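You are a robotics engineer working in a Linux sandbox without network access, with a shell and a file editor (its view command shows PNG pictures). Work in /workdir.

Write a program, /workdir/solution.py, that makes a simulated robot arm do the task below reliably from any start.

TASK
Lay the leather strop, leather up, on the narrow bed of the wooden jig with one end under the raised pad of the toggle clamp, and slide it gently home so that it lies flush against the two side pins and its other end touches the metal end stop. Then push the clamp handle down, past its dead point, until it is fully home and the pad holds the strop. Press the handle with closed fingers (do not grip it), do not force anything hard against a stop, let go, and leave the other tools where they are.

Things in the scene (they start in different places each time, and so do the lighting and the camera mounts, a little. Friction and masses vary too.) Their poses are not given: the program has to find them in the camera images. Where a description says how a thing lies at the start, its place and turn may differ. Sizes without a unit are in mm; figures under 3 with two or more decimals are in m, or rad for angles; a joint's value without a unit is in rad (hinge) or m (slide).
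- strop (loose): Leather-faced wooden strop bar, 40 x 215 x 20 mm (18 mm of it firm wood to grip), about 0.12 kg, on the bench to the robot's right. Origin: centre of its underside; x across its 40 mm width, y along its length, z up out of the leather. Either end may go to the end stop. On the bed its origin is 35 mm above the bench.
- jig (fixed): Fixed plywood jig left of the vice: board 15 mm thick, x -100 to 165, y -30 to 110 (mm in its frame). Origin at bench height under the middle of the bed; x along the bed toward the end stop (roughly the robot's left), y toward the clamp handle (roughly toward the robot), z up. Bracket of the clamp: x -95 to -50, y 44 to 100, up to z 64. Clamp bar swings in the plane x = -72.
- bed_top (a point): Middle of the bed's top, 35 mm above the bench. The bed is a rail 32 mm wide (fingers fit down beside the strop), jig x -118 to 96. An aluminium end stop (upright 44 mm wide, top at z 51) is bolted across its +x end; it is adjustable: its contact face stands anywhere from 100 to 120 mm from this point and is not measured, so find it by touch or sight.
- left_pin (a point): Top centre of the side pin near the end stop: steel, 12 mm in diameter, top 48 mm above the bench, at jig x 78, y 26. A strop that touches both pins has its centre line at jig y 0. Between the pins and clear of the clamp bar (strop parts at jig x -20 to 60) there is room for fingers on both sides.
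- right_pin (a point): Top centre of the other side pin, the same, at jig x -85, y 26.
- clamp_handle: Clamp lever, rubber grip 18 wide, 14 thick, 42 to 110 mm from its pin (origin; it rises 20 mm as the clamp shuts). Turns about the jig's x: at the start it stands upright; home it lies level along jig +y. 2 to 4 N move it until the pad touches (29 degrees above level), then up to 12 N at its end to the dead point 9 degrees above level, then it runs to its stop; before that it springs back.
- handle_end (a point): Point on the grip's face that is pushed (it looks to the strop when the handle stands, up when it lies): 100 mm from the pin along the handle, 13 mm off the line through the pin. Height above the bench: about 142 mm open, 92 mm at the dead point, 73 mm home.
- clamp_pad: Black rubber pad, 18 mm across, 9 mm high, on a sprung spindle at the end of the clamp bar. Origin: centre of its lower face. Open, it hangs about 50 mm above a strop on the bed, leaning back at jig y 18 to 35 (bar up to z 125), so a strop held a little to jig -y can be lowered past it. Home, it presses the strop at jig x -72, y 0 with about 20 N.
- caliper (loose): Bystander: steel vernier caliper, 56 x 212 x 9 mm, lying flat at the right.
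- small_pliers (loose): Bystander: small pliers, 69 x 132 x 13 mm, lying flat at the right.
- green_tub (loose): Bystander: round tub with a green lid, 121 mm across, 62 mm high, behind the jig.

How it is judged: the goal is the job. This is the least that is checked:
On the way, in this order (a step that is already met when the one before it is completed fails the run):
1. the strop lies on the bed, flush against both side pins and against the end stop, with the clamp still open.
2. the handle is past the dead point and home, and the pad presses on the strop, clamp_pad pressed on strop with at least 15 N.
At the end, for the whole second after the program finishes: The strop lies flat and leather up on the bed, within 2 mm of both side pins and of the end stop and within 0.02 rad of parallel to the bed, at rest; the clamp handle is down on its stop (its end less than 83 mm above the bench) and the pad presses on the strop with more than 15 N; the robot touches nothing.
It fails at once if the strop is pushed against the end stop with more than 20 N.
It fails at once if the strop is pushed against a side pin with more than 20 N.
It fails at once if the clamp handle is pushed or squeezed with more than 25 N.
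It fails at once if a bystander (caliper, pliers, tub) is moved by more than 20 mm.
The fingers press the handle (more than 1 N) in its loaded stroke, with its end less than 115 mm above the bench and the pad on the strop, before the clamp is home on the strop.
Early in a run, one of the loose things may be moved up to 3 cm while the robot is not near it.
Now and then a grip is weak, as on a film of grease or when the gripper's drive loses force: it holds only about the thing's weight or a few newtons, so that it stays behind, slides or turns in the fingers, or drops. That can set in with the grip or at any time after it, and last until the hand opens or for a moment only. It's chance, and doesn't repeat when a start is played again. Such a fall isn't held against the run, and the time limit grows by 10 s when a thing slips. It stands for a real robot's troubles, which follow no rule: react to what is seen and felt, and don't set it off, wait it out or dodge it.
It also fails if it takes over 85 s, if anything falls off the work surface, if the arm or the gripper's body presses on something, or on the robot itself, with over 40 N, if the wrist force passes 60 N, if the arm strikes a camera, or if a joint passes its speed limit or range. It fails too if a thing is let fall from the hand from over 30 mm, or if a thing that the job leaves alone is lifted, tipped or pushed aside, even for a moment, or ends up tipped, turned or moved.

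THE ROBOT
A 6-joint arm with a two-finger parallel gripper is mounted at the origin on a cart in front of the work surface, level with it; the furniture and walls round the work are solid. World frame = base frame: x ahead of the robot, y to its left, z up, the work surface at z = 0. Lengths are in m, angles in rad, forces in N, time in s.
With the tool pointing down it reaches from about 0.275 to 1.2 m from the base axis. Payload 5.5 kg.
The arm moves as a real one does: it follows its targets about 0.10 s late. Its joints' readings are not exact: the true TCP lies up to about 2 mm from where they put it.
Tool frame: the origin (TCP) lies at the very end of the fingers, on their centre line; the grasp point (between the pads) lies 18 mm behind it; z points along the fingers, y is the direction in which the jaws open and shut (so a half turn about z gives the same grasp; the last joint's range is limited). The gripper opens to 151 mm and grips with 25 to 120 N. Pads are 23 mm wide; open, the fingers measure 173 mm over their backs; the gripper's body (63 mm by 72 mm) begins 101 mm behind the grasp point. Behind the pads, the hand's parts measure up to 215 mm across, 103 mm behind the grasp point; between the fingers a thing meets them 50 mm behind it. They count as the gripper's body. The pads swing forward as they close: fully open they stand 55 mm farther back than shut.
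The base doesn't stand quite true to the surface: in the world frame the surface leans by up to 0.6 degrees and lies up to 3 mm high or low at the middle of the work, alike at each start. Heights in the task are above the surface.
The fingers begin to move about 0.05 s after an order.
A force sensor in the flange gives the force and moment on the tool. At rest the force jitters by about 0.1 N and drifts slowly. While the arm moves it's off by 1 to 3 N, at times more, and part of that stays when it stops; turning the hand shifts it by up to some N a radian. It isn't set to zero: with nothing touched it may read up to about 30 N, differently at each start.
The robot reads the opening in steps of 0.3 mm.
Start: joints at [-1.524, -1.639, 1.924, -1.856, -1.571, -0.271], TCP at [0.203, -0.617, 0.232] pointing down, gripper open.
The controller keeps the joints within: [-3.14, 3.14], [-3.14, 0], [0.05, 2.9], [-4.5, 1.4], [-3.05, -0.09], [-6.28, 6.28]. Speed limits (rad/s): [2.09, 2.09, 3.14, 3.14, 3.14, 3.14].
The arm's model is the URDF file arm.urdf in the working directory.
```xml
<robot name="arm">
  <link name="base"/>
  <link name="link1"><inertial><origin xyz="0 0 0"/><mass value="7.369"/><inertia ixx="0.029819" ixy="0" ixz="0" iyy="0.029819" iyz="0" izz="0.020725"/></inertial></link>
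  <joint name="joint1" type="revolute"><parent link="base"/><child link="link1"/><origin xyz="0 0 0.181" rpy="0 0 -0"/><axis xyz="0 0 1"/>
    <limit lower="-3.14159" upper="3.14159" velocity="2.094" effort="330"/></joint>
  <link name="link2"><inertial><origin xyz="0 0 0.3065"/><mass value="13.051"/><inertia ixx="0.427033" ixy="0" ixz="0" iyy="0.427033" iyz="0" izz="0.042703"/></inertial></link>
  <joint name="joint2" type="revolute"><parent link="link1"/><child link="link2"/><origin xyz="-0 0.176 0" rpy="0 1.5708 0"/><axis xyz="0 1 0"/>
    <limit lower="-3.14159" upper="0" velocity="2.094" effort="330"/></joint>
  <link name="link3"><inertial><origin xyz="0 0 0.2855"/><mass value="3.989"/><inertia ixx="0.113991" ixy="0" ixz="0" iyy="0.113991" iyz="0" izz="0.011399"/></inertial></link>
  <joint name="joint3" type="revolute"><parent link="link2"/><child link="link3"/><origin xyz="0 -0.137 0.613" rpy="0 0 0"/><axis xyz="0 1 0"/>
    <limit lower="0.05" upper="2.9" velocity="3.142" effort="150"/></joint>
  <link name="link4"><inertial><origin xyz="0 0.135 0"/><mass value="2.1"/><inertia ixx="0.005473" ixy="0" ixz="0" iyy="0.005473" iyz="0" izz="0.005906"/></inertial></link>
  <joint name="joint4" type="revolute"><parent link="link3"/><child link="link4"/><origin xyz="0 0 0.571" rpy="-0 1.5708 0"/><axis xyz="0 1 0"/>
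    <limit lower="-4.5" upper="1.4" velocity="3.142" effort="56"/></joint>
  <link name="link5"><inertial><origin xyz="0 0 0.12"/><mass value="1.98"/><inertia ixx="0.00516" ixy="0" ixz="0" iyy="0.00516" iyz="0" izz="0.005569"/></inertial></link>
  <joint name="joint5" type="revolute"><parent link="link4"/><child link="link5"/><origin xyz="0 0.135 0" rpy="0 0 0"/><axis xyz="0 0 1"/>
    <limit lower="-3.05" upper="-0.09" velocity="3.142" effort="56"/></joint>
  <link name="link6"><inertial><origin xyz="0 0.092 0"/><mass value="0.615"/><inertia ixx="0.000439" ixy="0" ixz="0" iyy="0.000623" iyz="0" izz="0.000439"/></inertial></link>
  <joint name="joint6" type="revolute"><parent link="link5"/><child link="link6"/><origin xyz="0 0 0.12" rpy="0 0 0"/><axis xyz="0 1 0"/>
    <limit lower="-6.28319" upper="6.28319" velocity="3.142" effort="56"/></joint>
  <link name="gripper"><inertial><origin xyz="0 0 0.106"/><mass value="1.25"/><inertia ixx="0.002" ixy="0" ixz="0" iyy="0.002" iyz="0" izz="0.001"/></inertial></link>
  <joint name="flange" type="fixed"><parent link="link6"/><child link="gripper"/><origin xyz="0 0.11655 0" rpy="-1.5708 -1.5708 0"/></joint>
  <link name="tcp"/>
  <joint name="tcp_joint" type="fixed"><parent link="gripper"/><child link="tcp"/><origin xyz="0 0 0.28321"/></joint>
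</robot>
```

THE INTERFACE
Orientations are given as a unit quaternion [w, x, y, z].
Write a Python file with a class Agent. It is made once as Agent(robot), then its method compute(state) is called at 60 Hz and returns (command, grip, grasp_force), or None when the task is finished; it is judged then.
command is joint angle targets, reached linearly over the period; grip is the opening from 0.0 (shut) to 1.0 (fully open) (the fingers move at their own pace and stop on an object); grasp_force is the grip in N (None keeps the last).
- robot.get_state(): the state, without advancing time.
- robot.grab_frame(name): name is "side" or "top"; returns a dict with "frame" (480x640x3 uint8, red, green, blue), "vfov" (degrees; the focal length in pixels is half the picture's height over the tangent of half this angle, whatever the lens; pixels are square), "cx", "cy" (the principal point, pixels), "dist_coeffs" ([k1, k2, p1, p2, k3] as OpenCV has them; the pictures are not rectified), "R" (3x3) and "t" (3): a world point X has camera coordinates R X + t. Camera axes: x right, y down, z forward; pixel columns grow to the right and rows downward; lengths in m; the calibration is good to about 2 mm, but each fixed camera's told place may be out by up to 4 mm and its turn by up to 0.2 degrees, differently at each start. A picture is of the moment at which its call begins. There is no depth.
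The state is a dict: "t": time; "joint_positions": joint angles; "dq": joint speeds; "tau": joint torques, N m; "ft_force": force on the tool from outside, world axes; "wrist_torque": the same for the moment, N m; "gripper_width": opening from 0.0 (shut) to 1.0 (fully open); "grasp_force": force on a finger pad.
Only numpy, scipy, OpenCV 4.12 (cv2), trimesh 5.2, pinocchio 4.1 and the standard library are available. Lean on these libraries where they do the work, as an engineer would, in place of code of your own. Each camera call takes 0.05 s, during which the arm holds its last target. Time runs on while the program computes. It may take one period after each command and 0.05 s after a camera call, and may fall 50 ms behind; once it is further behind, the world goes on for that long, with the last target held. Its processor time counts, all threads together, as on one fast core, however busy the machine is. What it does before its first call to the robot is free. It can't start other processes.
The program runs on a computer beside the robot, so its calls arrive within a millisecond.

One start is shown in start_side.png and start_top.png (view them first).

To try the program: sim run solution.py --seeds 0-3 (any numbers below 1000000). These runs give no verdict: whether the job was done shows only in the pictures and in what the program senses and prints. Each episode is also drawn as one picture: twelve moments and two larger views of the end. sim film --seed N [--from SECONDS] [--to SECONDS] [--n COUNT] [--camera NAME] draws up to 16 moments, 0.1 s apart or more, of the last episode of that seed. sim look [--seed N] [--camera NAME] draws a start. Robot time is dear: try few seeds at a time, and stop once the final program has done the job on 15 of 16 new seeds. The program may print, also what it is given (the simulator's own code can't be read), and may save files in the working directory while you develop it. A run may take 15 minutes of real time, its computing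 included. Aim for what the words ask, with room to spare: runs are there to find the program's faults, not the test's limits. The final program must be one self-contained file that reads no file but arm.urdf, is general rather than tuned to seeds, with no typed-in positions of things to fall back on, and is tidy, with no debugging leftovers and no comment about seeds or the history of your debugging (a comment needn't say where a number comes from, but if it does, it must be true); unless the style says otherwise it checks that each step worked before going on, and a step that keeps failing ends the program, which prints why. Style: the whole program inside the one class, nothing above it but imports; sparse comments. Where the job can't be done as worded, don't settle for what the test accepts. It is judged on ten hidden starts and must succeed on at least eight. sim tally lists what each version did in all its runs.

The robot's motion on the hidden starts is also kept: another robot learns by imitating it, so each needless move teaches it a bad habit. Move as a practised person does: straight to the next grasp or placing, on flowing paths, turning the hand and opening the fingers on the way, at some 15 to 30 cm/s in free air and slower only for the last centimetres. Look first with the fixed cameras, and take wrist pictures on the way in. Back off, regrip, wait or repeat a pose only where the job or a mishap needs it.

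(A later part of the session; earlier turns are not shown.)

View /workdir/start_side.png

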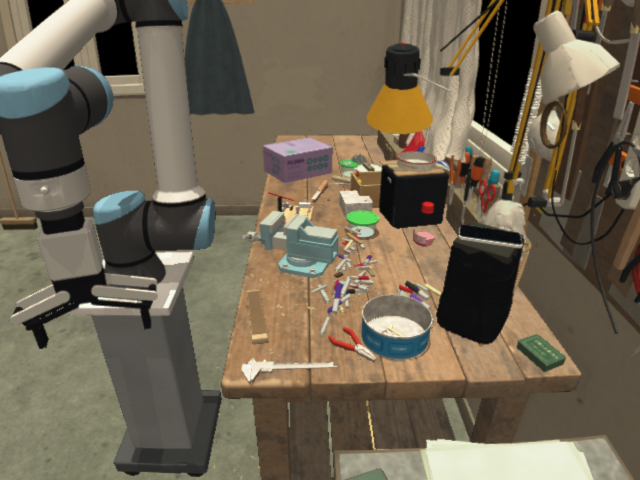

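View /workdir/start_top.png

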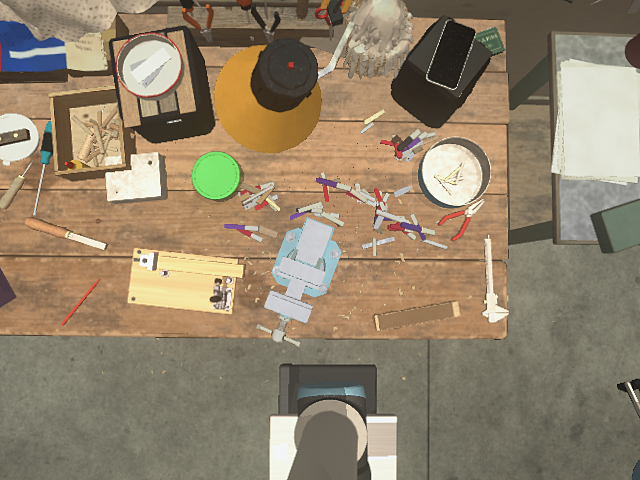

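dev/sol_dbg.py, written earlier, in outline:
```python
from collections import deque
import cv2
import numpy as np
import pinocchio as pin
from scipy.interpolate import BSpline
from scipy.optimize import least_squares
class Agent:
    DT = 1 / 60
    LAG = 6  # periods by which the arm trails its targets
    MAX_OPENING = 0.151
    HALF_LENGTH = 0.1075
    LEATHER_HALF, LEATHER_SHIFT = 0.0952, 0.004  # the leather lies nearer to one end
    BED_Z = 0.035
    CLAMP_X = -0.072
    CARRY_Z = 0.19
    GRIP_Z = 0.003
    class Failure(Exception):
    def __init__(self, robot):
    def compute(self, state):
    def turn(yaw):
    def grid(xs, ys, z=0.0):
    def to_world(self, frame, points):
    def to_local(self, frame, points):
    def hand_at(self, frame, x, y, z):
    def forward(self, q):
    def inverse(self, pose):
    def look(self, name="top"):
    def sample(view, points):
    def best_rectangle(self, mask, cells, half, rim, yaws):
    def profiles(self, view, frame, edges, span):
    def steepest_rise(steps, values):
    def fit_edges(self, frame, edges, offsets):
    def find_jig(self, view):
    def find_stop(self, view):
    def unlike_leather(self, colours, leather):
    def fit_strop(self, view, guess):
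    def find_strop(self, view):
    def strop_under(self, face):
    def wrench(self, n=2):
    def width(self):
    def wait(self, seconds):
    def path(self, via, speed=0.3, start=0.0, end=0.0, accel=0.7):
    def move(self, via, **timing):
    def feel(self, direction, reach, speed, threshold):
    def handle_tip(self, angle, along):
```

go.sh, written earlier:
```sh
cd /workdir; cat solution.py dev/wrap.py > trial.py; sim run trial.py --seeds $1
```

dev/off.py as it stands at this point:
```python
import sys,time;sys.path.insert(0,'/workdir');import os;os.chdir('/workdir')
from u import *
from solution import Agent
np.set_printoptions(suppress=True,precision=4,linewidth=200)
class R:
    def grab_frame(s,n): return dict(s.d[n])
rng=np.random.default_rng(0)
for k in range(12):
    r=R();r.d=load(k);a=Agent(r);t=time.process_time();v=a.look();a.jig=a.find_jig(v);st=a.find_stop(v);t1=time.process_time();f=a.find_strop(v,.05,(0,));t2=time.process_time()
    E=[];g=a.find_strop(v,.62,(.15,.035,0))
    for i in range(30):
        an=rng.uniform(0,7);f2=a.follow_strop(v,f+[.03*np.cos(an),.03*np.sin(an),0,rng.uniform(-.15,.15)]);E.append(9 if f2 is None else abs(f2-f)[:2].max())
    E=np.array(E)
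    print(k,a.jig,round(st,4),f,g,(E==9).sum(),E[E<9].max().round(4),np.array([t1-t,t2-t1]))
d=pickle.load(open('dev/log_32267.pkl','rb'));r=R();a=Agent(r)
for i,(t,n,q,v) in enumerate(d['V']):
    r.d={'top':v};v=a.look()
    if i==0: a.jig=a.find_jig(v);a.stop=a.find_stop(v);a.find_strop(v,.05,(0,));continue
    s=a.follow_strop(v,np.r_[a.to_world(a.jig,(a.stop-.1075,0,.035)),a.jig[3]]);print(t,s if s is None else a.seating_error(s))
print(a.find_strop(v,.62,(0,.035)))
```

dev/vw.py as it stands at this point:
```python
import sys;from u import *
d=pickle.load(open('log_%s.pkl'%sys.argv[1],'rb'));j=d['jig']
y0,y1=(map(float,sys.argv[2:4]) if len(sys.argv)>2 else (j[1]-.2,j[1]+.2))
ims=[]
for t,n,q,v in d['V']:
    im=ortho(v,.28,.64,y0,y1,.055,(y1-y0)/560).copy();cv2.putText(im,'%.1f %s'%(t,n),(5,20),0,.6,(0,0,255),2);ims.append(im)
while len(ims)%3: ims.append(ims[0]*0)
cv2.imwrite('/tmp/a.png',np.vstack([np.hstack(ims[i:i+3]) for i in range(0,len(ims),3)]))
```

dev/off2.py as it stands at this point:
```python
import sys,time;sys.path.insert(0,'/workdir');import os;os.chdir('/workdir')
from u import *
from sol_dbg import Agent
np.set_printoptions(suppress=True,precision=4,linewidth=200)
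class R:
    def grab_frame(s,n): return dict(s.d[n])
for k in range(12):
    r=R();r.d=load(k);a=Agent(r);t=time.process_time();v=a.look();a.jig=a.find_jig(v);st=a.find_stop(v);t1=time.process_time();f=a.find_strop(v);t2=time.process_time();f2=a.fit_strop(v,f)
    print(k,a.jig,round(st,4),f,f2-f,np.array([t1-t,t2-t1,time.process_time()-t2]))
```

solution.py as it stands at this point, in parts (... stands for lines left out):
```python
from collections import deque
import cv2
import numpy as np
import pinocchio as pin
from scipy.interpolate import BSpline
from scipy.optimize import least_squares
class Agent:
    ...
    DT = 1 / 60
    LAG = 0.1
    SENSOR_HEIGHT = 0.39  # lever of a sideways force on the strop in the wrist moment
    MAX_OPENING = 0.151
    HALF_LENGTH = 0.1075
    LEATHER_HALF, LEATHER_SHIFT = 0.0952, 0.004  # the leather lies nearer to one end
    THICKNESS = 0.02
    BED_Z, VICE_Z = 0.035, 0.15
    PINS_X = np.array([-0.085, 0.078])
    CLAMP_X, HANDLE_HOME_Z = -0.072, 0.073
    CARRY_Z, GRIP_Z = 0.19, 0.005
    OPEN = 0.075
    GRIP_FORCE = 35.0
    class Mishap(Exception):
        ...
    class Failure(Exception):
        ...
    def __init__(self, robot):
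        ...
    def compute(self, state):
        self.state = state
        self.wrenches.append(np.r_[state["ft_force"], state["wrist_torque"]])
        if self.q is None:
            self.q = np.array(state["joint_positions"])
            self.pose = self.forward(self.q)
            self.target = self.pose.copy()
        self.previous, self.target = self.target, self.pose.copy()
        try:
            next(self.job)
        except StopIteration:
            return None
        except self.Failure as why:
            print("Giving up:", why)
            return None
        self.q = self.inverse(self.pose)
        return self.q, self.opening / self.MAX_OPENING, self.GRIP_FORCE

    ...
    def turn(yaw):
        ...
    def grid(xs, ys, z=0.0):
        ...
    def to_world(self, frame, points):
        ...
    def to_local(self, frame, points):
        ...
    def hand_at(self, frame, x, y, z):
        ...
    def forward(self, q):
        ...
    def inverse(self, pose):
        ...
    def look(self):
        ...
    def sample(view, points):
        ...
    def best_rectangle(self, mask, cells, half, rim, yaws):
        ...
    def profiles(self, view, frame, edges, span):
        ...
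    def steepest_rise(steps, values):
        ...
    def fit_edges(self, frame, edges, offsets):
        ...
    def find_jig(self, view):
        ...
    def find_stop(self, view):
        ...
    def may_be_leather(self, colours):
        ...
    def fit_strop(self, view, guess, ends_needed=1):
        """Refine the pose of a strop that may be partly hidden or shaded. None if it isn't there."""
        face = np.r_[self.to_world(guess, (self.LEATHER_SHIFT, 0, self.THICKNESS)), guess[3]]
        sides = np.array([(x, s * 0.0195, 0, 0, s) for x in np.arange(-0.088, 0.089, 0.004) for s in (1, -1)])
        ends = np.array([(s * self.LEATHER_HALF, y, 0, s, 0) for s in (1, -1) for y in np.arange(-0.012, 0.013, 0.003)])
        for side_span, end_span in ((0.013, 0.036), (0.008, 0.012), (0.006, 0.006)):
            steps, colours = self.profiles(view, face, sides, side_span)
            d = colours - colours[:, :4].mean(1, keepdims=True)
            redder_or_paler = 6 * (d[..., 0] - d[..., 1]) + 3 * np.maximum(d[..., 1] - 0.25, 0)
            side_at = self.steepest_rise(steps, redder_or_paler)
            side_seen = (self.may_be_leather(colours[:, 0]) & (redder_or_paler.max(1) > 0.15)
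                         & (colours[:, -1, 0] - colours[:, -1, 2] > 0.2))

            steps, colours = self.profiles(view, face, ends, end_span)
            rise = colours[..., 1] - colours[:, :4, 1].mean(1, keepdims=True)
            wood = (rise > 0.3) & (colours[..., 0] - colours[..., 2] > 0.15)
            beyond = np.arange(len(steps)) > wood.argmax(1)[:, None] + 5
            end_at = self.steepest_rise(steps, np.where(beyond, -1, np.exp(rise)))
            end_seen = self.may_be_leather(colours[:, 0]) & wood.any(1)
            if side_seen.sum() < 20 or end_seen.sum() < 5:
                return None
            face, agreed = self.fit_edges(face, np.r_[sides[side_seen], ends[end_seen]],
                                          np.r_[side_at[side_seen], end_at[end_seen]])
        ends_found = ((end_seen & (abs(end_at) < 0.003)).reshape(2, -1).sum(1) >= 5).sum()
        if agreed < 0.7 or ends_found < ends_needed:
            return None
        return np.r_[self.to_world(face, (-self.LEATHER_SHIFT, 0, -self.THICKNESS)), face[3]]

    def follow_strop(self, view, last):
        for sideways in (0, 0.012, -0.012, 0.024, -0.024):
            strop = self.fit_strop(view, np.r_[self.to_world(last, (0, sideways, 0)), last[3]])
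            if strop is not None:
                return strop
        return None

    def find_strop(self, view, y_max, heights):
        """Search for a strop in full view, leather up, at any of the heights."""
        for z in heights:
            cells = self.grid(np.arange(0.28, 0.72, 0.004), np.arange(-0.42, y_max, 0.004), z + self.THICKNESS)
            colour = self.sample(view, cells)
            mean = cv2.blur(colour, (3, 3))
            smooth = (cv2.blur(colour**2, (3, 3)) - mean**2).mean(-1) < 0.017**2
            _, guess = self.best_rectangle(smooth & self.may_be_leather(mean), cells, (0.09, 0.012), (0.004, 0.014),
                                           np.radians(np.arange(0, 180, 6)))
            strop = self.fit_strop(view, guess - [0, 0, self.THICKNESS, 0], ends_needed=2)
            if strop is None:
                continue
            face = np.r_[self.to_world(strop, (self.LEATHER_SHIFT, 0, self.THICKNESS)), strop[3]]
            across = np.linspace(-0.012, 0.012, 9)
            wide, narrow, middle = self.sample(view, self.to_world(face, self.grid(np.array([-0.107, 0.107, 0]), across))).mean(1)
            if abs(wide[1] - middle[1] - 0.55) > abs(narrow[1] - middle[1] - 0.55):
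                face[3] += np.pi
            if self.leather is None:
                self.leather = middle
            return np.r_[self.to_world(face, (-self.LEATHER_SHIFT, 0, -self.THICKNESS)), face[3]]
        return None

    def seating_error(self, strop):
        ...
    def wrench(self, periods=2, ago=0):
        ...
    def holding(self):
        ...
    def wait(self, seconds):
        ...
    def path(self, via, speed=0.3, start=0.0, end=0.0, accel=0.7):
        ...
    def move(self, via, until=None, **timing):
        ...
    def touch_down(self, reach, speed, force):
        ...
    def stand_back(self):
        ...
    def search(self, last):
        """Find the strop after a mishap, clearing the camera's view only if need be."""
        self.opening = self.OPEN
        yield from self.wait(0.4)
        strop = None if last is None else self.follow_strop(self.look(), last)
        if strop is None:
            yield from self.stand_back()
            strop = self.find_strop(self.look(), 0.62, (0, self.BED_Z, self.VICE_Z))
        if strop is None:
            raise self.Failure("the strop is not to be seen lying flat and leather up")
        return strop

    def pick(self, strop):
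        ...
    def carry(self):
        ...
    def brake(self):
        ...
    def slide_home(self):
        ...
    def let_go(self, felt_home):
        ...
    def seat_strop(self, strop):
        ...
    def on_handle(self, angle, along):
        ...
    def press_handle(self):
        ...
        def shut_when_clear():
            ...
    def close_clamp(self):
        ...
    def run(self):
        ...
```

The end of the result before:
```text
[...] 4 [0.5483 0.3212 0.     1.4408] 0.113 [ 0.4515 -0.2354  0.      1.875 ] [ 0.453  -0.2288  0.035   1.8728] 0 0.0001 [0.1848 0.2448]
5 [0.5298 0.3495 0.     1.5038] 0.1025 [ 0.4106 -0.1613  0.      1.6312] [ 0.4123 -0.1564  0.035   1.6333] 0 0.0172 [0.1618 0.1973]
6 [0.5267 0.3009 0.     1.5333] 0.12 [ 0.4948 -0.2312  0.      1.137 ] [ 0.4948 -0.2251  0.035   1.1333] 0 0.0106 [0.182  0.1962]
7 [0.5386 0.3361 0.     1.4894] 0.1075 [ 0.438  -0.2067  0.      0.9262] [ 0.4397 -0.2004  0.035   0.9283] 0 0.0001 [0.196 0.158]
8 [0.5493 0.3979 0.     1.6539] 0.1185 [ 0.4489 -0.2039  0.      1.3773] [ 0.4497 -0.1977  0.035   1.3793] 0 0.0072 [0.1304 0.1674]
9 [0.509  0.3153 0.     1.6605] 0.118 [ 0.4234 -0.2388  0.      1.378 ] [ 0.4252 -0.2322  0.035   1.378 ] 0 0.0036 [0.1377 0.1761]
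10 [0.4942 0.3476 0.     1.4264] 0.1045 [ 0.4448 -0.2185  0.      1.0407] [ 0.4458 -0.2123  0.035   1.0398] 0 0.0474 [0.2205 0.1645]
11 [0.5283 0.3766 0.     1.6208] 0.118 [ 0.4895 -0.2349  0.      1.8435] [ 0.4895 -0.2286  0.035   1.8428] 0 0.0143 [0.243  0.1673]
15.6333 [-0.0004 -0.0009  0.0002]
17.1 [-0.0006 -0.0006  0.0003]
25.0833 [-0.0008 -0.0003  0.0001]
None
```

```bash
cd /workdir/dev; cat > off3.py <<'E'
exec(open('off.py').read().split('for k in')[0])
for k in (1,10,5):
    r=R();r.d=load(k);a=Agent(r);v=a.look();a.jig=a.find_jig(v);f=a.find_strop(v,.05,(0,))
    for i in range(30):
        an=rng.uniform(0,7);g=f+[.03*np.cos(an),.03*np.sin(an),0,rng.uniform(-.15,.15)];f2=a.follow_strop(v,g)
        if abs(f2-f).max()>.002: print(k,a.to_local(f,g[:3]),round(g[3]-f[3],3),a.to_local(f,f2[:3]),round(f2[3]-f[3],3))
d=pickle.load(open('dev/log_32267.pkl','rb'));r=R();a=Agent(r)
r.d={'top':d['V'][0][3]};v=a.look();a.jig=a.find_jig(v);a.find_strop(v,.05,(0,))
r.d={'top':d['V'][3][3]};v=a.look()
cells=a.grid(np.arange(0.28, 0.72, 0.004), np.arange(-0.42, .62, 0.004), .055)
c=a.sample(v,cells);mean=cv2.blur(c,(3,3));sm=(cv2.blur(c**2,(3,3))-mean**2).mean(-1)<.017**2
m=sm&a.may_be_leather(mean);g=a.best_rectangle(m,cells,(.09,.012),(.004,.014),np.radians(np.arange(0,180,6)));print(g,a.jig)
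print(a.fit_strop(v,g[1]-[0,0,.02,0]))
cv2.imwrite('/tmp/a.png',cv2.resize(m.astype('u1')*255,None,fx=4,fy=4,interpolation=0))
E
python3 off3.py
```

View /tmp/a.png

```text
1 [ 0.0069 -0.0292  0.    ] -0.145 [-0.0013 -0.0083  0.    ] -0.109
1 [-0.018 -0.024  0.   ] 0.124 [-0.0001  0.0003  0.    ] -0.01
1 [-0.026   0.0149  0.    ] 0.069 [-0.0002  0.0082  0.    ] 0.046
1 [-0.0172  0.0246  0.    ] 0.131 [-0.      0.0005  0.    ] 0.023
1 [-0.0176 -0.0243  0.    ] -0.149 [-0.0013 -0.0085  0.    ] -0.12
1 [-0.0099 -0.0283  0.    ] -0.14 [-0.0017 -0.0288  0.    ] -0.132
1 [0.0267 0.0137 0.    ] -0.023 [-0.0001  0.0001  0.    ] -0.006
1 [ 0.018 -0.024  0.   ] 0.144 [ 0.0016 -0.0281  0.    ] 0.091
1 [ 0.0233 -0.0188  0.    ] 0.066 [-0. -0.  0.] -0.002
1 [-0.0139  0.0266  0.    ] -0.057 [-0.      0.0001  0.    ] -0.007
1 [-0.0061  0.0294  0.    ] 0.117 [-0.0031  0.0175  0.    ] 0.193
1 [ 0.006  -0.0294  0.    ] -0.043 [-0.      0.0001  0.    ] -0.003
1 [-0.0247  0.0171  0.    ] -0.049 [-0.0001  0.0002  0.    ] -0.008
1 [0.0132 0.027  0.    ] 0.117 [-0.0001  0.      0.    ] -0.008
1 [ 0.0153 -0.0258  0.    ] 0.1 [-0.0001 -0.0005  0.    ] 0.003
1 [0.0224 0.02   0.    ] -0.105 [0.0001 0.     0.    ] -0.003
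1 [ 0.03   -0.0003  0.    ] -0.134 [-0.0001 -0.      0.    ] -0.004
10 [ 0.0205 -0.0219  0.    ] -0.13 [-0.0025 -0.0148  0.    ] -0.229
10 [ 0.0041 -0.0297  0.    ] -0.13 [-0.0032 -0.0145  0.    ] -0.237
5 [-0.0118 -0.0276  0.    ] -0.106 [-0.0028 -0.0162  0.    ] -0.259
5 [ 0.0078 -0.029   0.    ] -0.112 [-0.0028 -0.0162  0.    ] -0.261
5 [-0.0086 -0.0287  0.    ] -0.132 [-0.0028 -0.0167  0.    ] -0.271
5 [-0.0055 -0.0295  0.    ] 0.094 [-0.0001 -0.0051  0.    ] 0.077
(np.float32(0.8044445), array([0.496 , 0.328 , 0.055 , 1.5708])) [0.4965 0.3227 0.     1.621 ]
[0.4967 0.3293 0.035  1.6242]
```

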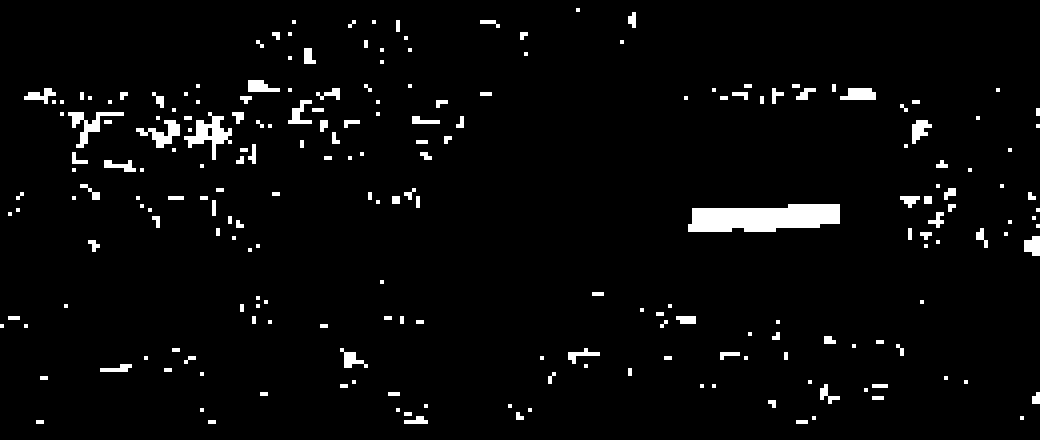

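```bash
cd /workdir; python3 - <<'E'
s=open('solution.py').read()
def rep(a,b):
    global s
    assert s.count(a)==1,a
    s=s.replace(a,b)
rep("((0.013, 0.036), (0.008, 0.012), (0.006, 0.006))","((0.013, 0.036), (0.011, 0.012), (0.007, 0.008), (0.005, 0.006))")
rep("""        ends_found = ((end_seen & (abs(end_at) < 0.003)).reshape(2, -1).sum(1) >= 5).sum()
        if agreed < 0.7 or ends_found < ends_needed:
""","""        both_sides = (side_seen & (abs(side_at) < 0.0026)).reshape(-1, 2).all(1).sum()
        ends_found = ((end_seen & (abs(end_at) < 0.004)).reshape(2, -1).sum(1) >= 5).sum()
        if agreed < 0.7 or both_sides < 11 or ends_found < ends_needed:
""")
rep("(0, 0.012, -0.012, 0.024, -0.024)","(0, 0.015, -0.015, 0.03, -0.03)")
rep("""            strop = self.find_strop(self.look(), 0.62, (0, self.BED_Z, self.VICE_Z))
""","""            strop = self.find_strop(self.look(), 0.62, (0, self.VICE_Z))
""")
rep("""            if strop is None:
                continue
""","""            if strop is not None and z == 0:
                strop = self.fit_strop(view, strop + [0, 0, self.height_under(strop), 0])
            if strop is None:
                continue
""")
rep("""    def find_strop(""","""    def height_under(self, strop):
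        x, y, _ = self.to_local(self.jig, strop[:3])
        if not (-0.12 < x < 0.165 and -0.03 < y < 0.11):
            return 0.0
        return self.BED_Z if abs(y) < 0.03 else 0.015

    def find_strop(""")
open('solution.py','w').write(s)
E
cd dev; sed -i 's/(.15,.035,0)/(.15,0)/' off.py; OMP_NUM_THREADS=1 python3 off.py; bash go.sh 1-2
```

```text
0 [0.4965 0.3227 0.     1.621 ] 0.114 [ 0.4133 -0.1402  0.      1.2416] [ 0.4133 -0.1402  0.      1.2416] 0 0.0002 [0.1597 0.2106]
1 [0.551  0.3905 0.     1.4885] 0.1025 [ 0.5091 -0.1714  0.      1.62  ] [ 0.5091 -0.1714  0.      1.62  ] 0 0.0002 [0.3583 0.1911]
2 [0.4654 0.3486 0.     1.5935] 0.104 [ 0.4926 -0.2337  0.      1.6241] [ 0.4926 -0.2337  0.      1.6241] 0 0.0 [0.1978 0.1886]
3 [0.4887 0.3316 0.     1.6073] 0.118 [ 0.4165 -0.1993  0.      1.3402] [ 0.4165 -0.1993  0.      1.3402] 0 0.0001 [0.2888 0.1998]
4 [0.5483 0.3212 0.     1.4408] 0.113 [ 0.4515 -0.2354  0.      1.8753] [ 0.4515 -0.2354  0.      1.8753] 0 0.0001 [0.1353 0.1939]
5 [0.5298 0.3495 0.     1.5038] 0.1025 [ 0.4105 -0.1613  0.      1.6313] [ 0.4105 -0.1613  0.      1.6313] 0 0.0001 [0.147  0.1956]
seed 1: ran (18.34 s, 0.19 s of it while the program computed)
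  peaks (forces smoothed over 0.04 s; joint_speed as a share of its limit): {'wrist_N': 14.12, 'joint_speed': 0.33}
  printed:
    seen None felt 0.0006 -0.0028 0.0046
    handle 11.923790319976664 True 0.07255680878647469 0.09731523714632803
    final [ 0.0023  0.0019 -0.0009]
    log 33159
seed 2: ran (6.67 s, 0.55 s of it while the program computed)
  peaks (forces smoothed over 0.04 s; joint_speed as a share of its limit): {'wrist_N': 2.54, 'joint_speed': 0.35}
  printed:
    2.7 s: the strop is no longer where it was seen
    Giving up: the strop is not to be seen lying flat and leather up
    log 39051
seed 1 drawn, picture: /workdir/pics/film_15_1.png
seed 2 drawn, picture: /workdir/pics/film_15_2.png
2 run
Traceback (most recent call last):
  File "/workdir/dev/off.py", line 12, in <module>
    an=rng.uniform(0,7);f2=a.follow_strop(v,f+[.03*np.cos(an),.03*np.sin(an),0,rng.uniform(-.15,.15)]);E.append(9 if f2 is None else abs(f2-f)[:2].max())
                                            ~^~~~~~~~~~~~~~~~~~~~~~~~~~~~~~~~~~~~~~~~~~~~~~~~~~~~~~~~
TypeError: unsupported operand type(s) for +: 'NoneType' and 'list'
```

```bash
cd /workdir/dev; python3 vw.py 39051 -0.42 0.02; cp /tmp/a.png /tmp/b.png; python3 vw.py 33159; python3 pl.py 33159 0 30; sed 's/^        if agreed < 0.7 or/        print(agreed,both_sides,ends_found,side_seen.sum(),np.round(side_at*1e3,1)[:40])\n&/;s/^                return None/                print("early",side_seen.sum(),end_seen.sum());return None/' ../solution.py > sol_dbg.py; cat > off3.py <<'E'
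exec(open('off.py').read().split('for k in')[0].replace('from solution','from sol_dbg'))
r=R();r.d=load(6);a=Agent(r);v=a.look();a.jig=a.find_jig(v);f=a.find_strop(v,.05,(0,))
d=pickle.load(open('dev/log_39051.pkl','rb'));r=R();a=Agent(r)
r.d={'top':d['V'][0][3]};v=a.look();a.jig=a.find_jig(v);f=a.find_strop(v,.05,(0,))
print(2);r.d={'top':d['V'][1][3]};v=a.look();print(a.follow_strop(v,f))
print(3);r.d={'top':d['V'][2][3]};v=a.look();print(a.find_strop(v,.6,(0,)))
d=pickle.load(open('dev/log_33159.pkl','rb'));r=R();a=Agent(r)
r.d={'top':d['V'][0][3]};v=a.look();a.jig=a.find_jig(v);a.stop=a.find_stop(v);f=a.find_strop(v,.05,(0,))
print(4);r.d={'top':d['V'][2][3]};v=a.look();print(a.fit_strop(v,np.r_[a.to_world(a.jig,(a.stop-.1075,0,.035)),a.jig[3]]))
E
python3 off3.py
```

View /tmp/b.png

View /tmp/a.png

View /tmp/p.png

```text
1.0 7 2 36 [1.  1.5 1.  1.  1.5 1.5 1.5 1.  1.  1.5 2.  1.  1.  1.  0.5 1.  1.5 2.  1.5 2.  1.  1.  2.  1.5 1.5 5.  1.  5.  1.5 1.5 1.5 5.  1.  5.  0.5 0.5 1.5 1.  1.  1.5]
0.9154929577464789 14 2 53 [ 1.5  1.5  5.  -1.5  1.5 -1.   2.   1.5  3.   2.5  2.5  5.   2.  -0.   1.   5.   1.5  3.   1.5  1.   1.5  1.   3.5  0.5  2.5  5.   2.5 -0.   2.5  0.5  2.  -0.   2.   5.   1.5  5.   1.   1.   5.
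  1. ]
0.9154929577464789 14 2 53 [ 2.   1.   1.5 -1.5  1.5 -1.   2.   1.5  3.   2.5  2.5  5.   2.   0.5  2.   5.   1.5  2.5  1.5  1.   1.5  1.   3.5 -0.   2.5  5.   2.5 -0.   2.5  0.5  2.  -0.   2.   5.   1.5  5.   1.   1.   5.
  1. ]
2
early 19 6
early 5 4
0.9736842105263158 2 1 29 [-2.  -5.   3.   5.   5.   5.   0.5  1.  -5.  -2.5  5.   5.  -3.5 -0.  -5.   3.  -1.  -1.5 -0.   1.5  3.5 -5.   2.5  2.   2.  -0.5  0.5  5.   1.5  5.   1.5  1.5  1.   1.   1.  -0.5  2.5 -0.   2.
  2. ]
early 9 3
early 19 8
None
3
0.9464285714285714 4 2 38 [ 0.5 -0.5  2.5 -0.5  2.5  1.   2.  -0.   2.   5.   1.5  0.5 -0.   1.   1.   1.   0.5  1.5  1.   1.5  2.5  2.   2.   2.5  1.5  2.5  1.   3.   1.5  3.5  1.5  5.   0.5  2.5  0.5  1.5  2.5 -0.   2.
 -1. ]
None
0.9666666666666667 27 2 72 [ 0.5  1.5  1.   1.5  1.5  2.   0.5  1.5  1.   1.5  2.   0.5  1.   1.   1.5  2.   2.  -2.   0.5  1.5  1.5  1.5  2.   1.5  0.5  1.   1.   1.5  1.   2.5  0.5  1.5  1.   1.   2.  -1.5  1.   1.5  1.
  1. ]
0.9444444444444444 27 2 72 [ 0.5  1.5  1.   1.5  1.5  2.   0.5  1.5  1.   1.5  2.   0.5  1.   1.   1.5  1.5  2.  -2.   0.5  1.5  1.5  1.5  2.   1.   0.5  1.   1.   1.5  1.   2.5  0.5  1.5  1.   1.   2.  -1.5  4.5  1.5  1.
  1. ]
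4
0.98 7 1 41 [ 1.5  3.   1.   3.  -1.   1.5  5.   2.  -1.5  1.5  5.   1.5  5.   2.   4.   1.5  3.   2.   3.   2.   3.   2.5  1.   3.   1.   1.5  1.   1.5  1.   2.   1.5  1.5  2.5  2.5  4.   2.   3.5  1.5  2.5
  1.5]
None
```

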